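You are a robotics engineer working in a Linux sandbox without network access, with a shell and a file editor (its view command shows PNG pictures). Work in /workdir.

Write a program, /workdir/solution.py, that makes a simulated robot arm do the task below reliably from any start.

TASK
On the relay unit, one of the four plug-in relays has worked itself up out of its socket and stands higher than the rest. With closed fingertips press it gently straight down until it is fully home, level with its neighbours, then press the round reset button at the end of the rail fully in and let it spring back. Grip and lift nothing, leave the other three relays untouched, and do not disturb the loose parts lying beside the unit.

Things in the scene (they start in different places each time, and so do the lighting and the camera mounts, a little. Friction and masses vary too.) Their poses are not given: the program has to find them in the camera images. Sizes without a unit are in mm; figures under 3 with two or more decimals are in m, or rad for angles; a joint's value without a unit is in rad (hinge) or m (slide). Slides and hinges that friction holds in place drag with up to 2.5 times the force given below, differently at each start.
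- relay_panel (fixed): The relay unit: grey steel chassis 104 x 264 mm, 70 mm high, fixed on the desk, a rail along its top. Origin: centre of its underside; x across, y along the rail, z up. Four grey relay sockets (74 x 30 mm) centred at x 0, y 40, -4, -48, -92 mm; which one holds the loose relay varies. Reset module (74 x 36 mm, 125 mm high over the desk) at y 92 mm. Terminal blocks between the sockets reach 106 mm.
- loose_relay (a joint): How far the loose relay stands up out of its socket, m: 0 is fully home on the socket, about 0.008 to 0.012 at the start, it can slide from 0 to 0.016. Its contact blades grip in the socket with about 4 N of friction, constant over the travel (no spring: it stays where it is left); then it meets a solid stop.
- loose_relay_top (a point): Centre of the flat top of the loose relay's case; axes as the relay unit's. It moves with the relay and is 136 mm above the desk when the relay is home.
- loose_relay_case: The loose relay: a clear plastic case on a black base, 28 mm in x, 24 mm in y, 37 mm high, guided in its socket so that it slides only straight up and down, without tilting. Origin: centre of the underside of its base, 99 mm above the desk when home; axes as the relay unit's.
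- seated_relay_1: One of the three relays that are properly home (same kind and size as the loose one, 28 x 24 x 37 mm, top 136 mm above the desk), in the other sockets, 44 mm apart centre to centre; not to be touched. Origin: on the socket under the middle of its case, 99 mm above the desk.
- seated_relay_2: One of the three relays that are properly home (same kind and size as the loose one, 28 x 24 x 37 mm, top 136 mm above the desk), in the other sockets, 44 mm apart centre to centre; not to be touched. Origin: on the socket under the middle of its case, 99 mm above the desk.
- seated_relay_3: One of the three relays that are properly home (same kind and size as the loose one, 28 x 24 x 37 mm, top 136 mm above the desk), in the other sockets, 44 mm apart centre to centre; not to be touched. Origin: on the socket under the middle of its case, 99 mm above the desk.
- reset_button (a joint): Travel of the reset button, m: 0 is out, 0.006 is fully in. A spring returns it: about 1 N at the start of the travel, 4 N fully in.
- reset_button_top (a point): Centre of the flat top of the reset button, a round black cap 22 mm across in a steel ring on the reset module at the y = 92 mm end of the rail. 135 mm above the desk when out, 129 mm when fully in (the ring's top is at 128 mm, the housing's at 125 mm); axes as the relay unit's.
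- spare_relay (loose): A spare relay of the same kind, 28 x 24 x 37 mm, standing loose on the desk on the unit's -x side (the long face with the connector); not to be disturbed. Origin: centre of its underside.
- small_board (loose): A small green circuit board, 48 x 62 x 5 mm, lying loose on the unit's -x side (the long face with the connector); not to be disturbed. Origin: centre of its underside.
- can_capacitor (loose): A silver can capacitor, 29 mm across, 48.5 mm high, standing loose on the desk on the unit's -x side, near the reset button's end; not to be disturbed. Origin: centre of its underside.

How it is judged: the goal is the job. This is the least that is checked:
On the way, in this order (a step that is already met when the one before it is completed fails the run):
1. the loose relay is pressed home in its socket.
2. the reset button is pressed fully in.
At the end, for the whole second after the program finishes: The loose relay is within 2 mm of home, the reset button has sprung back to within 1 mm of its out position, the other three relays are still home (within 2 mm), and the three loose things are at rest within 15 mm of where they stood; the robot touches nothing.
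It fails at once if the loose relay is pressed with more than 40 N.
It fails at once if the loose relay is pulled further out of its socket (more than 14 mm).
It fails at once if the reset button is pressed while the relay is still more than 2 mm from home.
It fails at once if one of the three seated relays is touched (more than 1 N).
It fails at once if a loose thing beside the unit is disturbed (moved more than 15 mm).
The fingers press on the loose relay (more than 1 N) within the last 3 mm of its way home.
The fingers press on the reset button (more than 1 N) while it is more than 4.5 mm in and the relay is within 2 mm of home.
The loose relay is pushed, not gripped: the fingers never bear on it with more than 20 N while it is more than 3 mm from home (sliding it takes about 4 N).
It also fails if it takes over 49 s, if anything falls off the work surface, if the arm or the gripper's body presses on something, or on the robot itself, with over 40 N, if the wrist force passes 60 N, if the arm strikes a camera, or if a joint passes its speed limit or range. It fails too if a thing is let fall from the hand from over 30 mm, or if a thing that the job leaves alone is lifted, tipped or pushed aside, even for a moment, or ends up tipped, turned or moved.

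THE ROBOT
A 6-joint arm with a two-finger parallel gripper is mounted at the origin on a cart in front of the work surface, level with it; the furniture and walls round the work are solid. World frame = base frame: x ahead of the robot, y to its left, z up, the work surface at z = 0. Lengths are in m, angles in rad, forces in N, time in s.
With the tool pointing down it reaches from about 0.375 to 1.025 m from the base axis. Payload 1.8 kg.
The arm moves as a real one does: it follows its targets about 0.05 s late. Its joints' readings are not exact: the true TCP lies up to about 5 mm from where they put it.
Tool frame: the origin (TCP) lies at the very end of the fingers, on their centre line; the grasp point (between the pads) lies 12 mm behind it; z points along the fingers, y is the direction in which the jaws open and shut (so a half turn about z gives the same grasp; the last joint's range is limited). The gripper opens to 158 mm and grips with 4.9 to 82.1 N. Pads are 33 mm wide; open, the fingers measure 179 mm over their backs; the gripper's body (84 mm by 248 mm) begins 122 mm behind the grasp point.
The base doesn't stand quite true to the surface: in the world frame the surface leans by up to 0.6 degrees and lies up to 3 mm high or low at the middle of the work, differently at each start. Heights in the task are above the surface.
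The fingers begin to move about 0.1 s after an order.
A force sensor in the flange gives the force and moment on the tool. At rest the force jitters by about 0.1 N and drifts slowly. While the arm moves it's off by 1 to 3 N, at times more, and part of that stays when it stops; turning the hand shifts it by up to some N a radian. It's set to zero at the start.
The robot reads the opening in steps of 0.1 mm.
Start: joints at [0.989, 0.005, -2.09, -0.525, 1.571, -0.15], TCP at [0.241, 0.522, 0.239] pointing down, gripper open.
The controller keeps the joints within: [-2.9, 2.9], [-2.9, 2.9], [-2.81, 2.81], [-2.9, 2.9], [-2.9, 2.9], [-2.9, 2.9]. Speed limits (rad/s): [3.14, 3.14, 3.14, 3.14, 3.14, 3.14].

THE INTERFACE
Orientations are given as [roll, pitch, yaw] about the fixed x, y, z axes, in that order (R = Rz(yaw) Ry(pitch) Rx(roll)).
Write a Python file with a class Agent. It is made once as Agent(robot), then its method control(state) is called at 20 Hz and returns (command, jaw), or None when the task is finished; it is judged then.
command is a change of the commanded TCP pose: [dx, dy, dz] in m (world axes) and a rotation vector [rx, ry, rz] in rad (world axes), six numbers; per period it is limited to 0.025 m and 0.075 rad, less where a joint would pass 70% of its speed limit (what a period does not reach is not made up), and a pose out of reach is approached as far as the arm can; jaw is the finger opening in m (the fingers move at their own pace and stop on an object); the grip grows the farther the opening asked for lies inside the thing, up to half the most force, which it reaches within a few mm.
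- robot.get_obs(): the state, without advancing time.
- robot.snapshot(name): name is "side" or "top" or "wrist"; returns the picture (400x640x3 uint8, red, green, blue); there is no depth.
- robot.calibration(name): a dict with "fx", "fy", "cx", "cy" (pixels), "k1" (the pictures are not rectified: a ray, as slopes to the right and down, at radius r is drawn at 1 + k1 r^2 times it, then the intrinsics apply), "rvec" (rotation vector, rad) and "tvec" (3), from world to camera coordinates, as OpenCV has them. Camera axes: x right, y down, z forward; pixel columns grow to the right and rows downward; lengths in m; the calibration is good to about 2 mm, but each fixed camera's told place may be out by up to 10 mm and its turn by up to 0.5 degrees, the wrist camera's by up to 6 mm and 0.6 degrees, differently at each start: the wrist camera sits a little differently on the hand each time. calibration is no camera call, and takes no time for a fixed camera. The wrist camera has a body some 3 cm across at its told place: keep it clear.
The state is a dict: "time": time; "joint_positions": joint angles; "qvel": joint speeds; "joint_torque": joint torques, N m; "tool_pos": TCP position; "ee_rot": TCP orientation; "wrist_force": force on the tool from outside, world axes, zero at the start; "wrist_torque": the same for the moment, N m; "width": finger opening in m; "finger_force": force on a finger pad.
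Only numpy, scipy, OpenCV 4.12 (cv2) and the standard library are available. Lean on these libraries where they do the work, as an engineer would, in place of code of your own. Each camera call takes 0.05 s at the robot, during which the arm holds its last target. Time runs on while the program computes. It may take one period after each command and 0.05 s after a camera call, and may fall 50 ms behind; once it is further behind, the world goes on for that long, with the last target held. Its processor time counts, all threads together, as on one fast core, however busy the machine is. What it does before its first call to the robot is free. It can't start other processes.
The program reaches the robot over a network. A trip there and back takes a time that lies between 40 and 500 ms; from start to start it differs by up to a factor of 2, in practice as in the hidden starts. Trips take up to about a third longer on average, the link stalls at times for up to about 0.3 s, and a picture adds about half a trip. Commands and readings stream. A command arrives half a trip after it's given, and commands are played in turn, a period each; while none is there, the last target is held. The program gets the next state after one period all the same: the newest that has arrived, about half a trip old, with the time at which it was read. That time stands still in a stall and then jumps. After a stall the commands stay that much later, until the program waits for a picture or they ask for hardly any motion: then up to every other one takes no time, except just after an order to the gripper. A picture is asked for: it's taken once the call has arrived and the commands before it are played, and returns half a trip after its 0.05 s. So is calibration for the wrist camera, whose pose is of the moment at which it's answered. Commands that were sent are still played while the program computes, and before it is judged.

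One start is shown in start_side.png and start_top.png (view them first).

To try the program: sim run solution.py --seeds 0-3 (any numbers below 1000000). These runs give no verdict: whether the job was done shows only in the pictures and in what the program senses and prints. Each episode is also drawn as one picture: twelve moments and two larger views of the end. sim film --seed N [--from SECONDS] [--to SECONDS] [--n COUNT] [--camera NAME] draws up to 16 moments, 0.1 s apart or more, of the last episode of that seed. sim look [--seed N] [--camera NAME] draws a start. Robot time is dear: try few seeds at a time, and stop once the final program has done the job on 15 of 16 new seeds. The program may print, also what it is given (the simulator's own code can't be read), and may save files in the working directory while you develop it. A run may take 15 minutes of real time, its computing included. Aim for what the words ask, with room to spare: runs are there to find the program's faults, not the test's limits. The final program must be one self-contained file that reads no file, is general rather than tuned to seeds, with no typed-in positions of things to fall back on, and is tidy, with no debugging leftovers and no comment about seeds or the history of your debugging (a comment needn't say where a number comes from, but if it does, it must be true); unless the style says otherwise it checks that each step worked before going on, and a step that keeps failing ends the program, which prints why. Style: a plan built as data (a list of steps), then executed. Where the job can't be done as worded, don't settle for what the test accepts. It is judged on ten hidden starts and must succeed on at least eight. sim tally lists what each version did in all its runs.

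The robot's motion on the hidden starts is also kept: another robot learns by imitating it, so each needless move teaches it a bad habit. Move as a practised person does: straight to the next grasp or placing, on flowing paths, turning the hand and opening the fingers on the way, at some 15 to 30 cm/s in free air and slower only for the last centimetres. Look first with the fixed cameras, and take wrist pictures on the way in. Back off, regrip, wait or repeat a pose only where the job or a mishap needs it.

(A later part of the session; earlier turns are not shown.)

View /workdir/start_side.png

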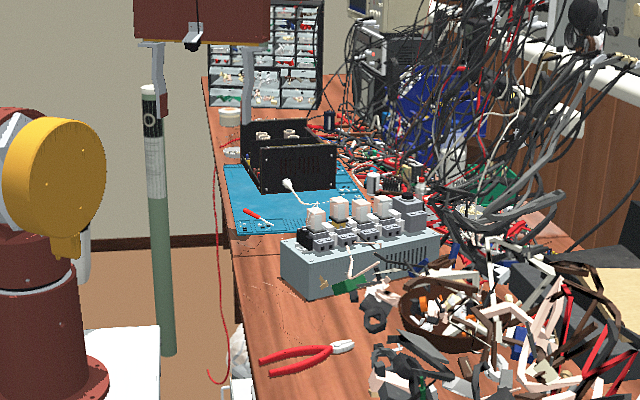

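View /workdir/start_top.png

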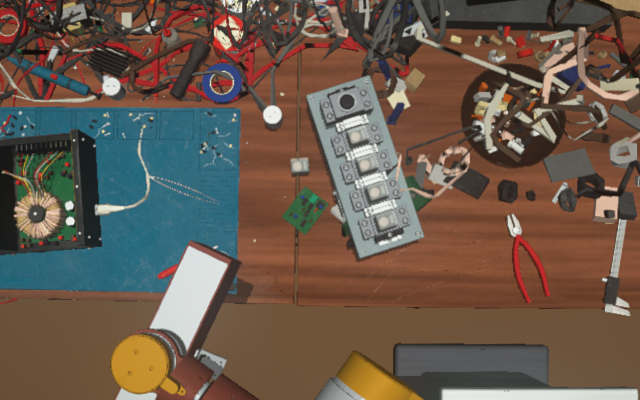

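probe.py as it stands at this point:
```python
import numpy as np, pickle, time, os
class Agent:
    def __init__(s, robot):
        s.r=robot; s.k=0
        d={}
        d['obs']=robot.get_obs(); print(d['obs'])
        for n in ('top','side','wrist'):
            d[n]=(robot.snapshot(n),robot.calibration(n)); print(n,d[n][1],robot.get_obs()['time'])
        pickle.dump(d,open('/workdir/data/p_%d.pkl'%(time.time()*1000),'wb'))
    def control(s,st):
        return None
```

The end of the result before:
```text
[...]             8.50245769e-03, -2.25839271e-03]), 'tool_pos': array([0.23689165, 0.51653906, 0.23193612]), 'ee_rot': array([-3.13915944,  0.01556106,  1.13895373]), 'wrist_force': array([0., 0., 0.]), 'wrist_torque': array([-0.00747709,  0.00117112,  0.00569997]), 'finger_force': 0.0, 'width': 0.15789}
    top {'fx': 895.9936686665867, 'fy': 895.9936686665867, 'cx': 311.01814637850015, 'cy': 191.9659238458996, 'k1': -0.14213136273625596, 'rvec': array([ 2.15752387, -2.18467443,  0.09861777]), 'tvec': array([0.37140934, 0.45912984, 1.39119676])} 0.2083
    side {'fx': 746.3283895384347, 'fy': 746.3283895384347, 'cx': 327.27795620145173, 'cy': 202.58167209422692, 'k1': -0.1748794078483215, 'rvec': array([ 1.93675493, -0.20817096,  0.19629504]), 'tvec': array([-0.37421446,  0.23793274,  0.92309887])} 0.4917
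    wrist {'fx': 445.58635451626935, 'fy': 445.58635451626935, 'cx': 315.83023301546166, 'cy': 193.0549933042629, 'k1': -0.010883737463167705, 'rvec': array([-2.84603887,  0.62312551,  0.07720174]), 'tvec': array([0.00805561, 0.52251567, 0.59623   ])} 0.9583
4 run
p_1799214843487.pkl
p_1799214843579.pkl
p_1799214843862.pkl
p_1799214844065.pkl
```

```bash
cd /workdir; cat > t1.py <<'E'
import pickle,glob,numpy as np,cv2
from scipy.spatial.transform import Rotation as Ro
np.set_printoptions(precision=4,suppress=True)
ims=[]
for f in sorted(glob.glob('data/p_*')):
    d=pickle.load(open(f,'rb'))
    for n in ('top','side','wrist'):
        c=d[n][1];R=cv2.Rodrigues(c['rvec'])[0];C=-R.T@c['tvec']
        print(n,C,R[2])
    o=d['obs'];Rt=Ro.from_euler('xyz',o['ee_rot']).as_matrix()
    print(Rt.T@(C-o['tool_pos']));print(Rt.T@R.T)
    t=d['top'][0][80:300,280:500];s=d['side'][0][150:330,230:450]
    ims.append(np.vstack([cv2.resize(x,None,fx=3,fy=3,interpolation=cv2.INTER_CUBIC) for x in (t,s)]))
cv2.imwrite('m1.png',np.hstack(ims[:3])[...,::-1])
E
python3 t1.py
```

View /workdir/m1.png

```text
top [0.3302 0.3611 1.4299] [ 0.0945  0.0032 -0.9955]
side [ 0.1586 -0.835   0.5713] [ 0.2351  0.9014 -0.3635]
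wrist [0.2641 0.5897 0.4594] [-0.0992 -0.2087 -0.9729]
[ 0.0743 -0.0065 -0.2286]
[[ 0.0005 -0.9764 -0.2159]
 [ 1.      0.0006 -0.0004]
 [ 0.0005 -0.2159  0.9764]]
top [0.3271 0.3554 1.4386] [ 0.1018  0.0107 -0.9947]
side [ 0.1876 -0.8367  0.5734] [ 0.2177  0.9152 -0.3392]
wrist [0.2656 0.5921 0.4654] [-0.0943 -0.2011 -0.975 ]
[ 0.0744 -0.0065 -0.2288]
[[ 0.0005 -0.9765 -0.2155]
 [ 1.      0.0006 -0.0004]
 [ 0.0005 -0.2155  0.9765]]
top [0.3453 0.3761 1.4166] [ 0.1011  0.004  -0.9949]
side [ 0.1649 -0.8378  0.5593] [ 0.2239  0.9116 -0.3447]
wrist [0.264  0.5898 0.4594] [-0.0993 -0.2087 -0.9729]
[ 0.0743 -0.0065 -0.2286]
[[ 0.0005 -0.9764 -0.2159]
 [ 1.      0.0006 -0.0004]
 [ 0.0005 -0.2159  0.9764]]
top [0.3515 0.3756 1.407 ] [ 0.0688 -0.0045 -0.9976]
side [ 0.1873 -0.8297  0.5898] [ 0.2101  0.8986 -0.3853]
wrist [0.2639 0.5897 0.4592] [-0.0995 -0.209  -0.9728]
[ 0.0743 -0.0065 -0.2284]
[[ 0.0005 -0.9763 -0.2162]
 [ 1.      0.0006 -0.0004]
 [ 0.0006 -0.2162  0.9763]]
```

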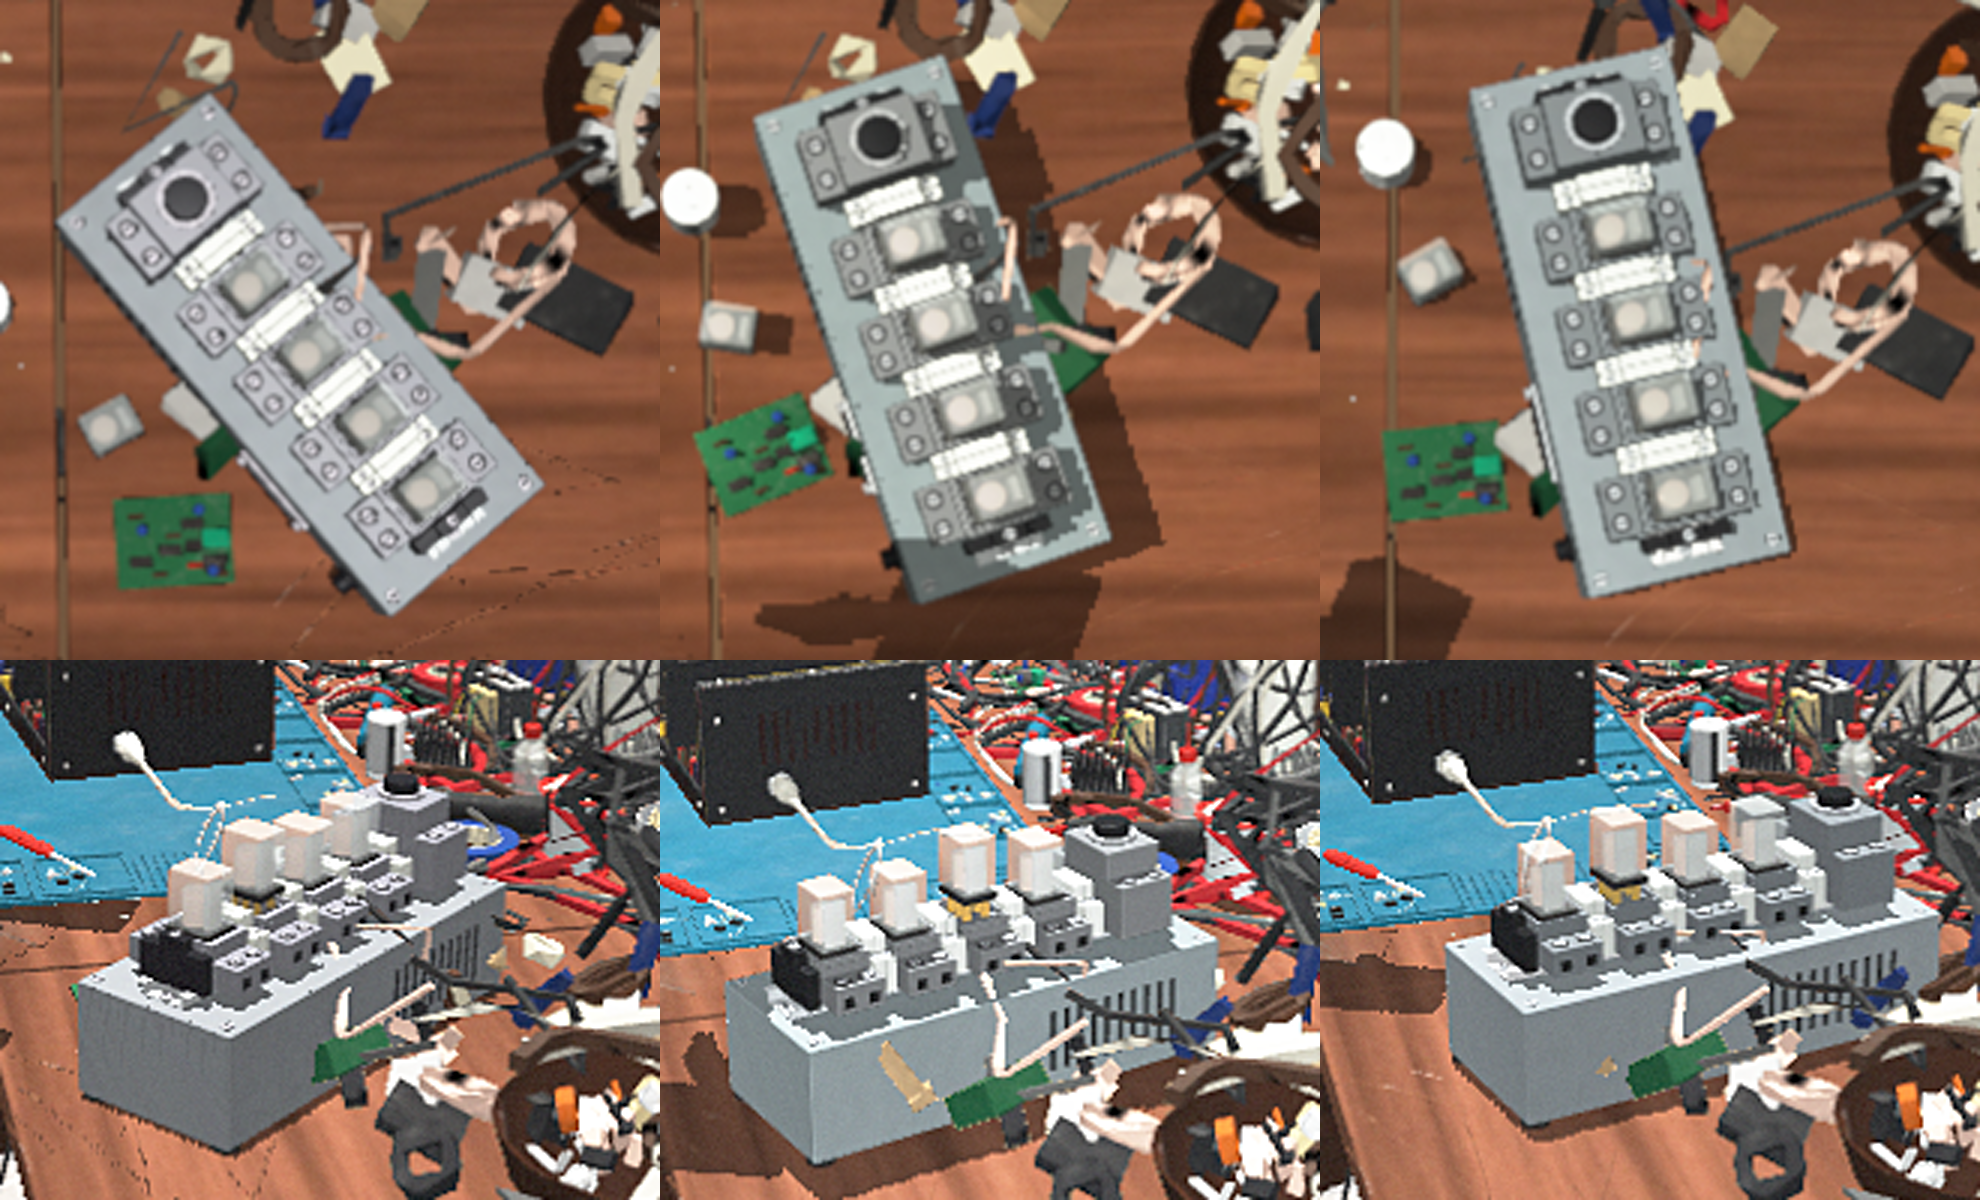

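```bash
cd /workdir; cat > coarse.py <<'E'
import numpy as np, cv2
def project(c,P):
    K=np.array([[c['fx'],0,c['cx']],[0,c['fy'],c['cy']],[0,0,1]])
    R=cv2.Rodrigues(np.asarray(c['rvec']))[0]
    p=P@R.T+c['tvec'];xy=p[...,:2]/p[...,2:]
    xy=xy*(1+c['k1']*(xy**2).sum(-1,keepdims=True))
    return xy*[c['fx'],c['fy']]+[c['cx'],c['cy']]
def coarse(img,c):
    s=.003;xs=np.arange(.2,.85,s);ys=np.arange(-.15,.75,s)
    X,Y=np.meshgrid(xs,ys);uv=project(c,np.dstack([X,Y,X*0+.1])).astype('f4')
    g=cv2.GaussianBlur(img.min(2),(0,0),.8)
    m=cv2.remap(g,uv[...,0],uv[...,1],1).astype('f4')
    best=[]
    a=(np.arange(101)-50)*s;U,V=np.meshgrid(a,a)
    for yaw in np.radians(np.arange(-180,180,4)):
        x=(U*np.cos(yaw)+V*np.sin(yaw))*1e3;y=(-U*np.sin(yaw)+V*np.cos(yaw))*1e3
        t=np.zeros_like(x);t[(abs(x)<51)&(abs(y)<129)]=1
        for yy in (40,-4,-48,-92,92):t[(abs(x)<37)&(abs(y-yy)<15)]=.7
        for yy in (62,18,-26,-70):t[(abs(x)<24)&(abs(y-yy)<6)]=1.6
        t[np.hypot(x,y-95)<11]=-.5
        mk=(abs(x)<62)&(abs(y)<140);t=(t-t[mk].mean())*mk
        r=cv2.matchTemplate(m,t.astype('f4'),cv2.TM_CCOEFF_NORMED);_,v,_,l=cv2.minMaxLoc(r)
        best.append((v,xs[l[0]+50],ys[l[1]+50],yaw))
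    best.sort(reverse=True);return best
if __name__=='__main__':
    import pickle,glob,time
    for f in sorted(glob.glob('data/p_*')):
        d=pickle.load(open(f,'rb'));t=time.time();b=coarse(*d['top']);print(np.round(b[0],3),np.round([x for x in b if abs(x[3]-b[0][3])>.5][0],3),time.time()-t)
E
python3 coarse.py
```

```text
[ 0.443  0.449  0.264 -0.908] [0.415 0.443 0.261 2.234] 0.13220882415771484
[ 0.417  0.467  0.282 -1.257] [0.39  0.461 0.279 1.885] 0.14721012115478516
[ 0.437  0.491  0.276 -1.326] [0.415 0.485 0.276 1.815] 0.17658090591430664
[ 0.411  0.464  0.264 -0.698] [0.368 0.461 0.258 2.443] 0.17099499702453613
```

```bash
cd /workdir; cat coarse.py | sed '/^if __name__/,$d' > probe.py; cat >> probe.py <<'E'
import pickle,time
from scipy.spatial.transform import Rotation as Ro
class Agent:
    def __init__(s, robot):
        s.r=robot; s.d={'obs':robot.get_obs(),'w':[],'log':[]}
        for n in ('top','side','wrist'): s.d[n]=(robot.snapshot(n),robot.calibration(n))
        s.g=s.run()
    def move(s,p,R):
        n=int(max(np.linalg.norm(p-s.p)/.2,(R*s.R.inv()).magnitude()/.7,.5)*20)
        d=p-s.p;w=(R*s.R.inv()).as_rotvec();u=np.linspace(0,1,n+1);u=np.diff(3*u*u-2*u**3)
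        for k in u: yield np.r_[d*k,w*k]
        s.p=p;s.R=R
        for k in range(8): yield np.zeros(6)
    def run(s):
        _,x,y,yaw=coarse(*s.d['top'])[0]
        s.p=s.d['obs']['tool_pos'].copy();s.R=Ro.from_euler('xyz',s.d['obs']['ee_rot'])
        U=Ro.from_euler('z',yaw)
        for off,dy in (((0,-.048,.22),1),((0,-.048,.17),1),((0,.04,.17),1),((0.0,.04,.17),2),((0,-.048,.17),2),((0.06,-.026,.20),2)):
            p=np.array([x,y,0])+U.apply(off)
            yield from s.move(p,Ro.from_euler('xyz',[np.pi,0,yaw+dy*np.pi/2]))
            im=s.r.snapshot('wrist');o=s.r.get_obs();s.d['w'].append((im,s.r.calibration('wrist'),o))
            print(p,o['tool_pos'],o['ee_rot'],o['wrist_force'],o['width'])
        pickle.dump(s.d,open('/workdir/data/q_%d.pkl'%(time.time()*1000),'wb'))
    def control(s,st):
        c=next(s.g,None);s.d['log'].append((st,c))
        return None if c is None else (c,0.)
E
sim run probe.py --seeds 0-1; python3 -c "
import pickle,glob,numpy as np,cv2
d=pickle.load(open(sorted(glob.glob('data/q_*'))[0],'rb'));w=[x[0] for x in d['w']]
cv2.imwrite('m1.png',np.vstack([np.hstack(w[:3]),np.hstack(w[3:])])[...,::-1])"
```

View /workdir/m1.png

```text
seed 0: ran (13.12 s, 0.1 s of it while the program computed)
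  peaks (forces smoothed over 0.04 s; joint_speed as a share of its limit): {'wrist_N': 7.79, 'joint_speed': 0.34}
  printed:
    [0.44442581 0.26438775 0.22      ] [0.4481284  0.26991432 0.22642539] [ 3.1395109  -0.01518224  0.24384395] [ 5.4693954  -4.11870766 -0.6028019 ] 0.000456
    [0.44442581 0.26438775 0.17      ] [0.44876683 0.26995896 0.17595758] [ 3.13891247 -0.01511129  0.24381153] [ 4.91054778 -4.02994476 -0.14491696] 0.000456
    [0.52981183 0.28567688 0.17      ] [0.53300682 0.29119789 0.17620961] [ 3.1386793  -0.01514672  0.24426927] [ 5.50090407 -4.14348883 -0.17309156] 0.000456
    [0.52981183 0.28567688 0.17      ] [0.53356319 0.29124303 0.17649299] [ 3.13933169 -0.01535328  1.81519779] [-5.52145083 -0.82690634 -0.2411525 ] 0.000456
    [0.44442581 0.26438775 0.17      ] [0.44903361 0.27018207 0.17699289] [ 3.13881595 -0.01615249  1.8148055 ] [-5.05203504 -1.36667214 -0.34361985] 0.000456
    [0.48028762 0.21149229 0.2       ] [0.48412035 0.2171259  0.20668492] [ 3.13834609 -0.01490186  1.81530733] [-5.84407495 -0.36825075 -0.5950389 ] 0.000456
seed 1: ran (13.98 s, 0.17 s of it while the program computed)
  peaks (forces smoothed over 0.04 s; joint_speed as a share of its limit): {'wrist_N': 3.73, 'joint_speed': 0.34}
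  printed:
    [0.43314619 0.22722987 0.22      ] [0.43670489 0.23240821 0.22615367] [ 3.13965465 -0.01468536  0.87179657] [-0.41274739  0.18316514 -1.00507618] 0.000456
    [0.43314619 0.22722987 0.17      ] [0.43756676 0.23269269 0.17602465] [ 3.13933491 -0.01514792  0.87183341] [-0.97969618 -0.48626318  0.35322579] 0.000456
    [0.4897115  0.29464178 0.17      ] [0.49347822 0.30023859 0.17662267] [ 3.13931414 -0.01624887  0.87246675] [-1.66010735 -0.28226858 -0.29993713] 0.000456
    [0.4897115  0.29464178 0.17      ] [0.49345385 0.30047115 0.17658861] [ 3.13916996 -0.01540785  2.44373873] [ 2.23240515  6.61183409 -0.2899844 ] 0.000456
    [0.43314619 0.22722987 0.17      ] [0.43732155 0.23274976 0.17682961] [ 3.1390025  -0.01626505  2.44258954] [ 2.8807856   6.48794097 -0.46400436] 0.000456
    [0.49325019 0.20551559 0.2       ] [0.49667579 0.21111928 0.20625588] [ 3.1395198  -0.01589848  2.44355998] [ 1.66358025  5.81949442 -0.18467093] 0.000456
seed 0 drawn, picture: /workdir/pics/film_6_0.png
seed 1 drawn, picture: /workdir/pics/film_6_1.png
2 run
```

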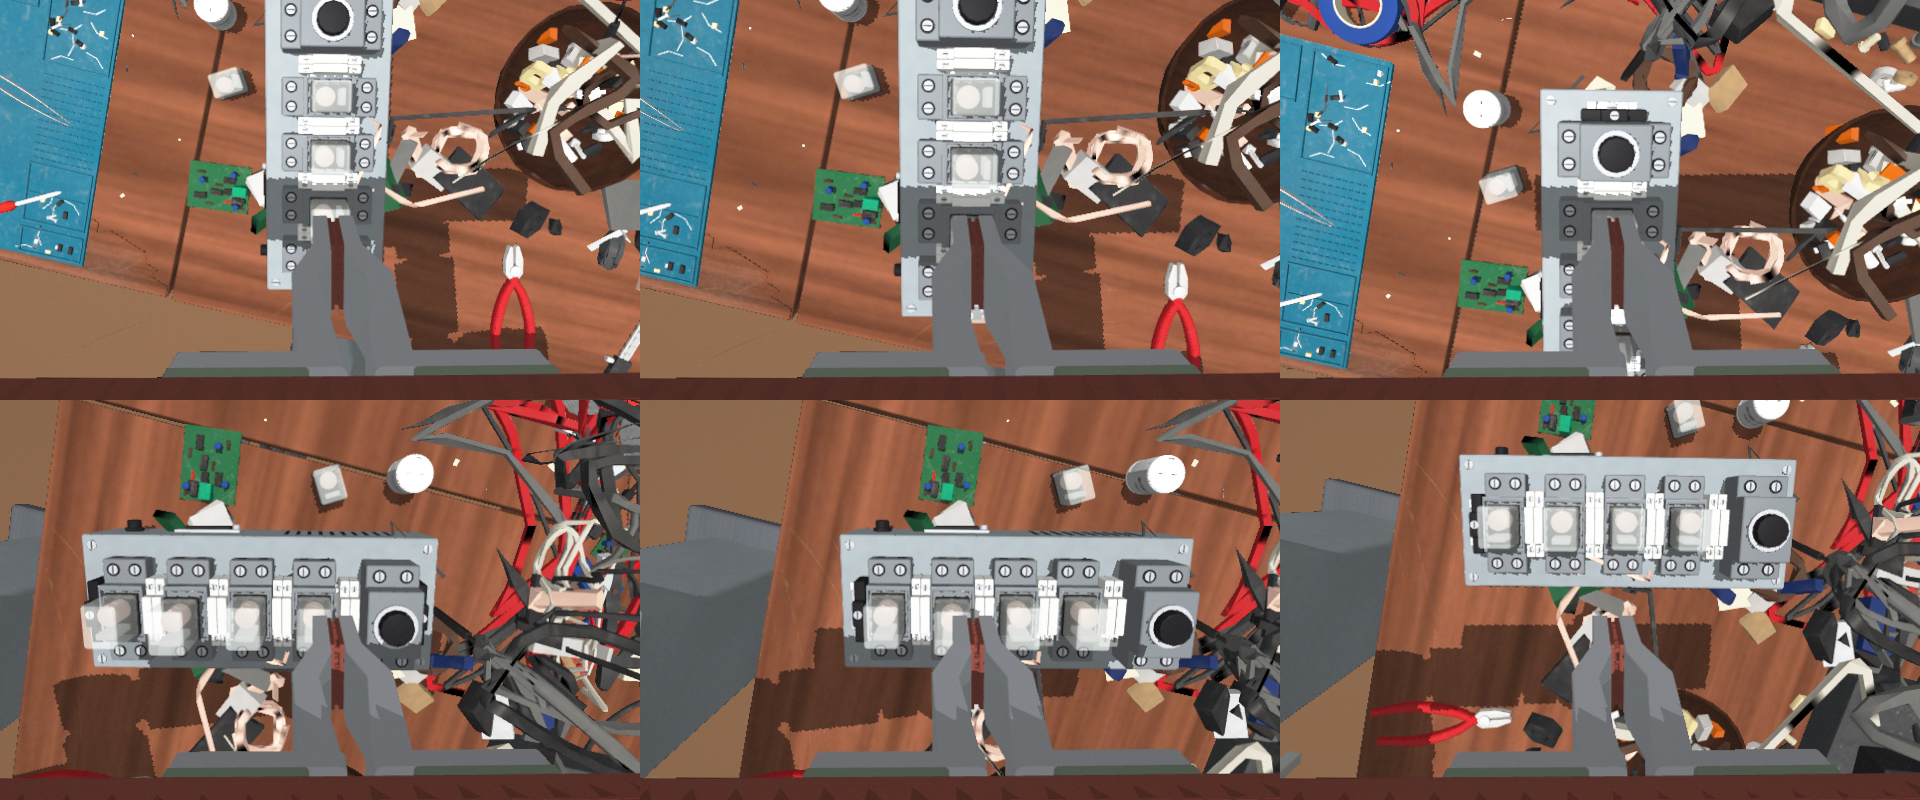

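```bash
cd /workdir; cat > t2.py <<'E'
import pickle,glob,numpy as np,cv2
np.set_printoptions(precision=4,suppress=True,linewidth=200)
fs=sorted(glob.glob('data/q_*'))
d=pickle.load(open(fs[0],'rb'));e=pickle.load(open(fs[1],'rb'))
p=np.array([.241,.522,.239])
for i,(st,c) in enumerate(d['log'][:75]):
    p=p+c[:3];print(i,round(st['time'],3),p,st['tool_pos'],st['ee_rot'],st['wrist_force'],st['width'])
a=d['w'][4][0][100:330,170:600];b=e['w'][4][0][100:330,170:600]
cv2.imwrite('m1.png',cv2.resize(np.vstack([a,b]),None,fx=4,fy=4,interpolation=cv2.INTER_CUBIC)[...,::-1])
E
python3 t2.py
```

View /workdir/m1.png

View /workdir/pics/film_6_1.png

```text
0 0.917 [0.2416 0.5213 0.239 ] [0.2368 0.5165 0.2318] [-3.1391  0.0158  1.1391] [ 0.0479 -0.0168 -0.4846] 0.15789
1 1.075 [0.2433 0.5192 0.2389] [0.2368 0.5164 0.2318] [-3.1391  0.016   1.139 ] [ 0.0411 -0.1364 -0.5878] 0.15789
2 1.117 [0.2461 0.5158 0.2387] [0.2368 0.5165 0.2318] [-3.1391  0.0158  1.1391] [ 0.1366  0.085  -0.6539] 0.15789
3 1.167 [0.2499 0.5112 0.2385] [0.2368 0.5164 0.2318] [-3.1391  0.0159  1.139 ] [ 0.1928 -0.0325 -0.7181] 0.15789
4 1.217 [0.2546 0.5055 0.2382] [0.2367 0.5164 0.2317] [-3.139  0.016  1.139] [ 0.4406  0.0332 -0.7789] 0.15789
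5 1.283 [0.2602 0.4987 0.2379] [0.2367 0.5163 0.2321] [-3.1384  0.0154  1.1385] [-0.9642  0.4158 -0.7966] 0.15743400000000002
6 1.317 [0.2665 0.4911 0.2375] [0.2376 0.5159 0.2329] [-3.1384  0.014   1.1345] [-2.3167  0.8614 -1.7706] 0.152988
7 1.383 [0.2734 0.4826 0.2371] [0.2421 0.514  0.2354] [-3.1394  0.0084  1.1196] [-0.5722  2.8327 -0.5518] 0.13714200000000001
8 1.425 [0.281  0.4734 0.2367] [0.246  0.5109 0.2363] [-3.1402  0.0054  1.1056] [-0.4942  1.1293 -0.3863] 0.1254
9 1.483 [0.2892 0.4635 0.2362] [0.252  0.5047 0.2365] [-3.1405  0.0034  1.0812] [-0.7121  1.0006 -0.1751] 0.10830000000000001
10 1.525 [0.2977 0.4531 0.2357] [0.2569 0.499  0.2363] [-3.1407  0.0028  1.0606] [-0.8703  0.7949  0.2198] 0.095874
11 1.575 [0.3067 0.4422 0.2352] [0.2634 0.4913 0.236 ] [-3.141   0.0022  1.0331] [-0.291   0.7808 -0.1154] 0.08094
12 1.625 [0.316  0.431  0.2347] [0.2704 0.4829 0.2357] [-3.141   0.0015  1.003 ] [0.3813 1.4354 0.3035] 0.065892
13 1.683 [0.3254 0.4194 0.2341] [0.2793 0.4721 0.2352] [-3.1413  0.0008  0.9647] [-0.0699  0.1566 -0.4146] 0.04845
14 1.725 [0.3351 0.4077 0.2336] [0.2862 0.4638 0.2349] [3.1413 0.0003 0.9354] [ 0.9624  0.9218 -0.9101] 0.035910000000000004
15 1.783 [0.3448 0.3959 0.233 ] [0.2963 0.4516 0.2344] [ 3.1409 -0.0006  0.8921] [-0.3998  0.4483 -0.0469] 0.018468000000000002
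16 1.833 [0.3545 0.3841 0.2325] [0.3053 0.4407 0.234 ] [ 3.1406 -0.0014  0.8534] [ 1.0259  0.2378 -0.559 ] 0.006612000000000001
17 1.883 [0.3642 0.3724 0.2319] [0.3146 0.4294 0.2335] [ 3.1402 -0.0022  0.8133] [ 2.0884 -0.7487 -0.7698] 0.00228
18 1.933 [0.3737 0.3609 0.2314] [0.3241 0.4179 0.2331] [ 3.1399 -0.0031  0.7723] [ 2.7478 -0.3559  0.3095] 0.0007980000000000001
19 1.983 [0.3829 0.3496 0.2308] [0.3338 0.4062 0.2325] [ 3.1397 -0.0039  0.7307] [ 2.6018 -1.2906 -0.718 ] 0.000456
20 2.033 [0.3919 0.3387 0.2303] [0.3435 0.3944 0.232 ] [ 3.1394 -0.0047  0.6888] [ 3.36   -0.7276 -0.117 ] 0.000456
21 2.083 [0.4005 0.3283 0.2298] [0.3532 0.3826 0.2315] [ 3.1392 -0.0056  0.6468] [ 2.8379 -1.4575 -0.4736] 0.000456
22 2.117 [0.4086 0.3184 0.2294] [0.3597 0.3748 0.2312] [ 3.1391 -0.0061  0.619 ] [ 2.2363 -1.8875  0.3081] 0.000456
23 2.183 [0.4162 0.3092 0.2289] [0.3724 0.3594 0.2305] [ 3.1389 -0.0072  0.5643] [ 2.8614 -1.8118 -0.2767] 0.000456
24 2.233 [0.4232 0.3007 0.2285] [0.3817 0.3482 0.23  ] [ 3.1388 -0.008   0.5244] [ 3.41   -1.5607 -0.151 ] 0.000456
25 2.275 [0.4294 0.2931 0.2282] [0.3892 0.3391 0.2295] [ 3.1387 -0.0086  0.4922] [ 3.9385 -1.8525  0.0995] 0.000456
26 2.317 [0.435  0.2864 0.2278] [0.3964 0.3303 0.2291] [ 3.1387 -0.0091  0.4611] [ 3.9298 -2.0492  0.4817] 0.000456
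27 2.383 [0.4397 0.2807 0.2276] [0.4073 0.3169 0.2288] [ 3.1386 -0.0104  0.4139] [ 4.1841 -3.1446 -1.549 ] 0.000456
28 2.433 [0.4435 0.2761 0.2274] [0.4149 0.3079 0.2292] [ 3.1388 -0.0126  0.3814] [ 4.8042 -2.9654 -0.8529] 0.000456
29 2.483 [0.4463 0.2727 0.2272] [0.4221 0.2995 0.2299] [ 3.1391 -0.0155  0.3515] [ 4.7854 -4.0998 -0.8811] 0.000456
30 2.533 [0.448  0.2705 0.2271] [0.4283 0.2919 0.23  ] [ 3.1392 -0.0173  0.3246] [ 3.3793 -3.8488  0.9954] 0.000456
31 2.583 [0.4486 0.2698 0.2271] [0.4332 0.285  0.2292] [ 3.1392 -0.0167  0.3009] [ 5.7846 -3.5457 -0.0337] 0.000456
32 2.625 [0.4486 0.2698 0.2271] [0.4365 0.2799 0.2282] [ 3.139  -0.0154  0.2839] [ 5.0381 -4.9101 -0.9003] 0.000456
33 2.683 [0.4486 0.2698 0.2271] [0.4407 0.2745 0.2271] [ 3.1392 -0.0146  0.2648] [ 5.2348 -4.5989 -0.7677] 0.000456
34 2.725 [0.4486 0.2698 0.2271] [0.4428 0.2715 0.2262] [ 3.1389 -0.0137  0.2546] [ 5.4391 -4.6532 -1.2898] 0.000456
35 2.775 [0.4486 0.2698 0.2271] [0.4447 0.2693 0.2255] [ 3.1385 -0.0126  0.247 ] [ 5.5731 -4.3296 -1.4029] 0.000456
36 2.825 [0.4486 0.2698 0.2271] [0.4459 0.2688 0.2254] [ 3.1387 -0.0128  0.2441] [ 5.1145 -4.6146 -0.2124] 0.000456
37 2.883 [0.4486 0.2698 0.2271] [0.4466 0.2694 0.2259] [ 3.1394 -0.014   0.244 ] [ 5.1583 -4.0156 -0.2045] 0.000456
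38 2.933 [0.4486 0.2698 0.2271] [0.4471 0.2695 0.2262] [ 3.1394 -0.0146  0.2439] [ 5.6837 -3.5923 -0.2835] 0.000456
39 2.983 [0.4486 0.2698 0.2271] [0.4475 0.2695 0.2263] [ 3.1392 -0.0148  0.2437] [ 5.6099 -3.8696 -0.1383] 0.000456
40 3.033 [0.4486 0.2698 0.2257] [0.4475 0.2697 0.2262] [ 3.1395 -0.0147  0.2439] [ 5.5281 -3.7332 -0.7276] 0.000456
41 3.508 [0.4486 0.2698 0.2219] [0.4483 0.2698 0.2265] [ 3.139  -0.0154  0.2438] [ 4.8339 -3.8417 -0.2813] 0.000456
42 3.567 [0.4486 0.2698 0.2163] [0.4483 0.2698 0.2265] [ 3.139  -0.0155  0.2438] [ 4.7802 -3.9477 -0.1165] 0.000456
43 3.608 [0.4486 0.2698 0.2095] [0.4483 0.2698 0.2265] [ 3.139  -0.0155  0.2438] [ 4.5883 -3.7986 -0.5063] 0.000456
44 3.667 [0.4486 0.2698 0.2021] [0.4486 0.2699 0.2266] [ 3.139  -0.0164  0.2439] [ 4.1722 -4.1774 -0.3313] 0.000456
45 3.717 [0.4486 0.2698 0.1947] [0.4502 0.2707 0.2267] [ 3.1397 -0.0202  0.244 ] [ 4.1073 -4.2977 -0.5082] 0.000456
46 3.767 [0.4486 0.2698 0.1879] [0.453  0.2717 0.2256] [ 3.1406 -0.0273  0.2439] [ 5.9174 -4.2773  3.2121] 0.000456
47 3.808 [0.4486 0.2698 0.1823] [0.4538 0.2719 0.2216] [ 3.1406 -0.0295  0.2437] [ 6.2775 -4.6025  2.4491] 0.000456
48 3.867 [0.4486 0.2698 0.1785] [0.4519 0.2714 0.2118] [ 3.1404 -0.0233  0.2439] [ 5.0033 -3.3083 -1.4911] 0.000456
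49 3.9 [0.4486 0.2698 0.1771] [0.4511 0.2708 0.2063] [ 3.1394 -0.0209  0.2438] [ 4.4722 -5.1281 -1.5771] 0.000456
50 3.958 [0.4486 0.2698 0.1771] [0.4512 0.2711 0.1978] [ 3.14  -0.021  0.244] [ 5.0158 -3.2028  0.3063] 0.000456
51 4.017 [0.4486 0.2698 0.1771] [0.4511 0.2707 0.1893] [ 3.1394 -0.0199  0.2436] [ 4.9864 -2.9782 -0.3052] 0.000456
52 4.058 [0.4486 0.2698 0.1771] [0.4505 0.2706 0.1838] [ 3.1394 -0.018   0.2437] [ 5.2395 -3.5987 -0.4152] 0.000456
53 4.117 [0.4486 0.2698 0.1771] [0.4498 0.2703 0.1783] [ 3.139  -0.0154  0.2437] [ 5.9222 -4.7418 -1.67  ] 0.000456
54 4.158 [0.4486 0.2698 0.1771] [0.4493 0.27   0.1764] [ 3.1386 -0.0143  0.2435] [ 5.2931 -4.4351 -1.7131] 0.000456
55 4.217 [0.4486 0.2698 0.1771] [0.4494 0.2703 0.1767] [ 3.139  -0.0156  0.244 ] [ 5.4027 -3.8909 -0.342 ] 0.000456
56 4.267 [0.4486 0.2698 0.1771] [0.4503 0.2708 0.1777] [ 3.1397 -0.0184  0.244 ] [ 6.0998 -3.8431  0.6744] 0.000456
57 4.308 [0.4486 0.2698 0.1771] [0.4504 0.2704 0.1775] [ 3.1391 -0.0182  0.2436] [ 6.1874 -4.4139 -0.7274] 0.000456
58 4.367 [0.451  0.2704 0.1771] [0.4494 0.2704 0.1766] [ 3.1393 -0.0162  0.2439] [ 4.1539 -4.0464 -1.7741] 0.000456
59 4.833 [0.4575 0.272  0.1771] [0.4486 0.27   0.1761] [ 3.1391 -0.0155  0.2439] [ 4.853  -4.0571 -0.3692] 0.000456
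60 4.875 [0.4671 0.2744 0.1771] [0.4487 0.27   0.1764] [ 3.1391 -0.016   0.2438] [ 4.9437 -4.2496 -0.4351] 0.000456
61 4.933 [0.4787 0.2773 0.1771] [0.4487 0.2699 0.1765] [ 3.1391 -0.0163  0.2438] [ 5.0928 -3.8146 -0.5852] 0.000456
62 4.975 [0.4913 0.2805 0.1771] [0.4487 0.27   0.1766] [ 3.1392 -0.0163  0.2439] [ 4.6343 -4.0617 -0.9351] 0.000456
63 5.025 [0.5039 0.2836 0.1771] [0.4488 0.27   0.1765] [ 3.1389 -0.0162  0.2439] [ 3.3844 -4.9493 -0.1607] 0.000456
64 5.083 [0.5155 0.2865 0.1771] [0.4523 0.2724 0.1761] [ 3.1399 -0.0148  0.245 ] [ 0.5467 -3.9808 -1.3276] 0.000456
65 5.117 [0.5251 0.2889 0.1771] [0.458  0.2743 0.1762] [ 3.1399 -0.0151  0.2449] [ 1.7714 -3.5878 -1.2446] 0.000456
66 5.183 [0.5316 0.2905 0.1771] [0.4741 0.2781 0.1774] [ 3.1389 -0.0183  0.245 ] [ 3.5777 -6.5027 -0.5378] 0.000456
67 5.225 [0.534  0.2911 0.1771] [0.4853 0.2816 0.1779] [ 3.1399 -0.0203  0.2454] [ 5.6859 -4.1744  0.0972] 0.000456
68 5.283 [0.534  0.2911 0.1771] [0.501  0.2855 0.1782] [ 3.1396 -0.022   0.2452] [ 6.0487 -4.4146 -0.6228] 0.000456
69 5.325 [0.534  0.2911 0.1771] [0.5113 0.2879 0.178 ] [ 3.1394 -0.022   0.2448] [ 5.381  -3.5845 -1.3623] 0.000456
70 5.375 [0.534  0.2911 0.1771] [0.5216 0.2905 0.1776] [ 3.1394 -0.0213  0.2446] [ 6.5453 -3.1039 -0.179 ] 0.000456
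71 5.433 [0.534  0.2911 0.1771] [0.5302 0.2925 0.1773] [ 3.1392 -0.0209  0.2443] [ 7.5822 -4.1748 -0.6344] 0.000456
72 5.483 [0.534  0.2911 0.1771] [0.5334 0.2929 0.177 ] [ 3.139  -0.02    0.2445] [ 7.2639 -3.6262 -0.5203] 0.000456
73 5.525 [0.534  0.2911 0.1771] [0.5331 0.2928 0.1766] [ 3.1389 -0.0185  0.2449] [ 5.9265 -4.5508 -0.1329] 0.000456
74 5.583 [0.534  0.2911 0.1771] [0.5321 0.293  0.1762] [ 3.1392 -0.0165  0.246 ] [ 4.0333 -3.7333 -0.567 ] 0.000456
```

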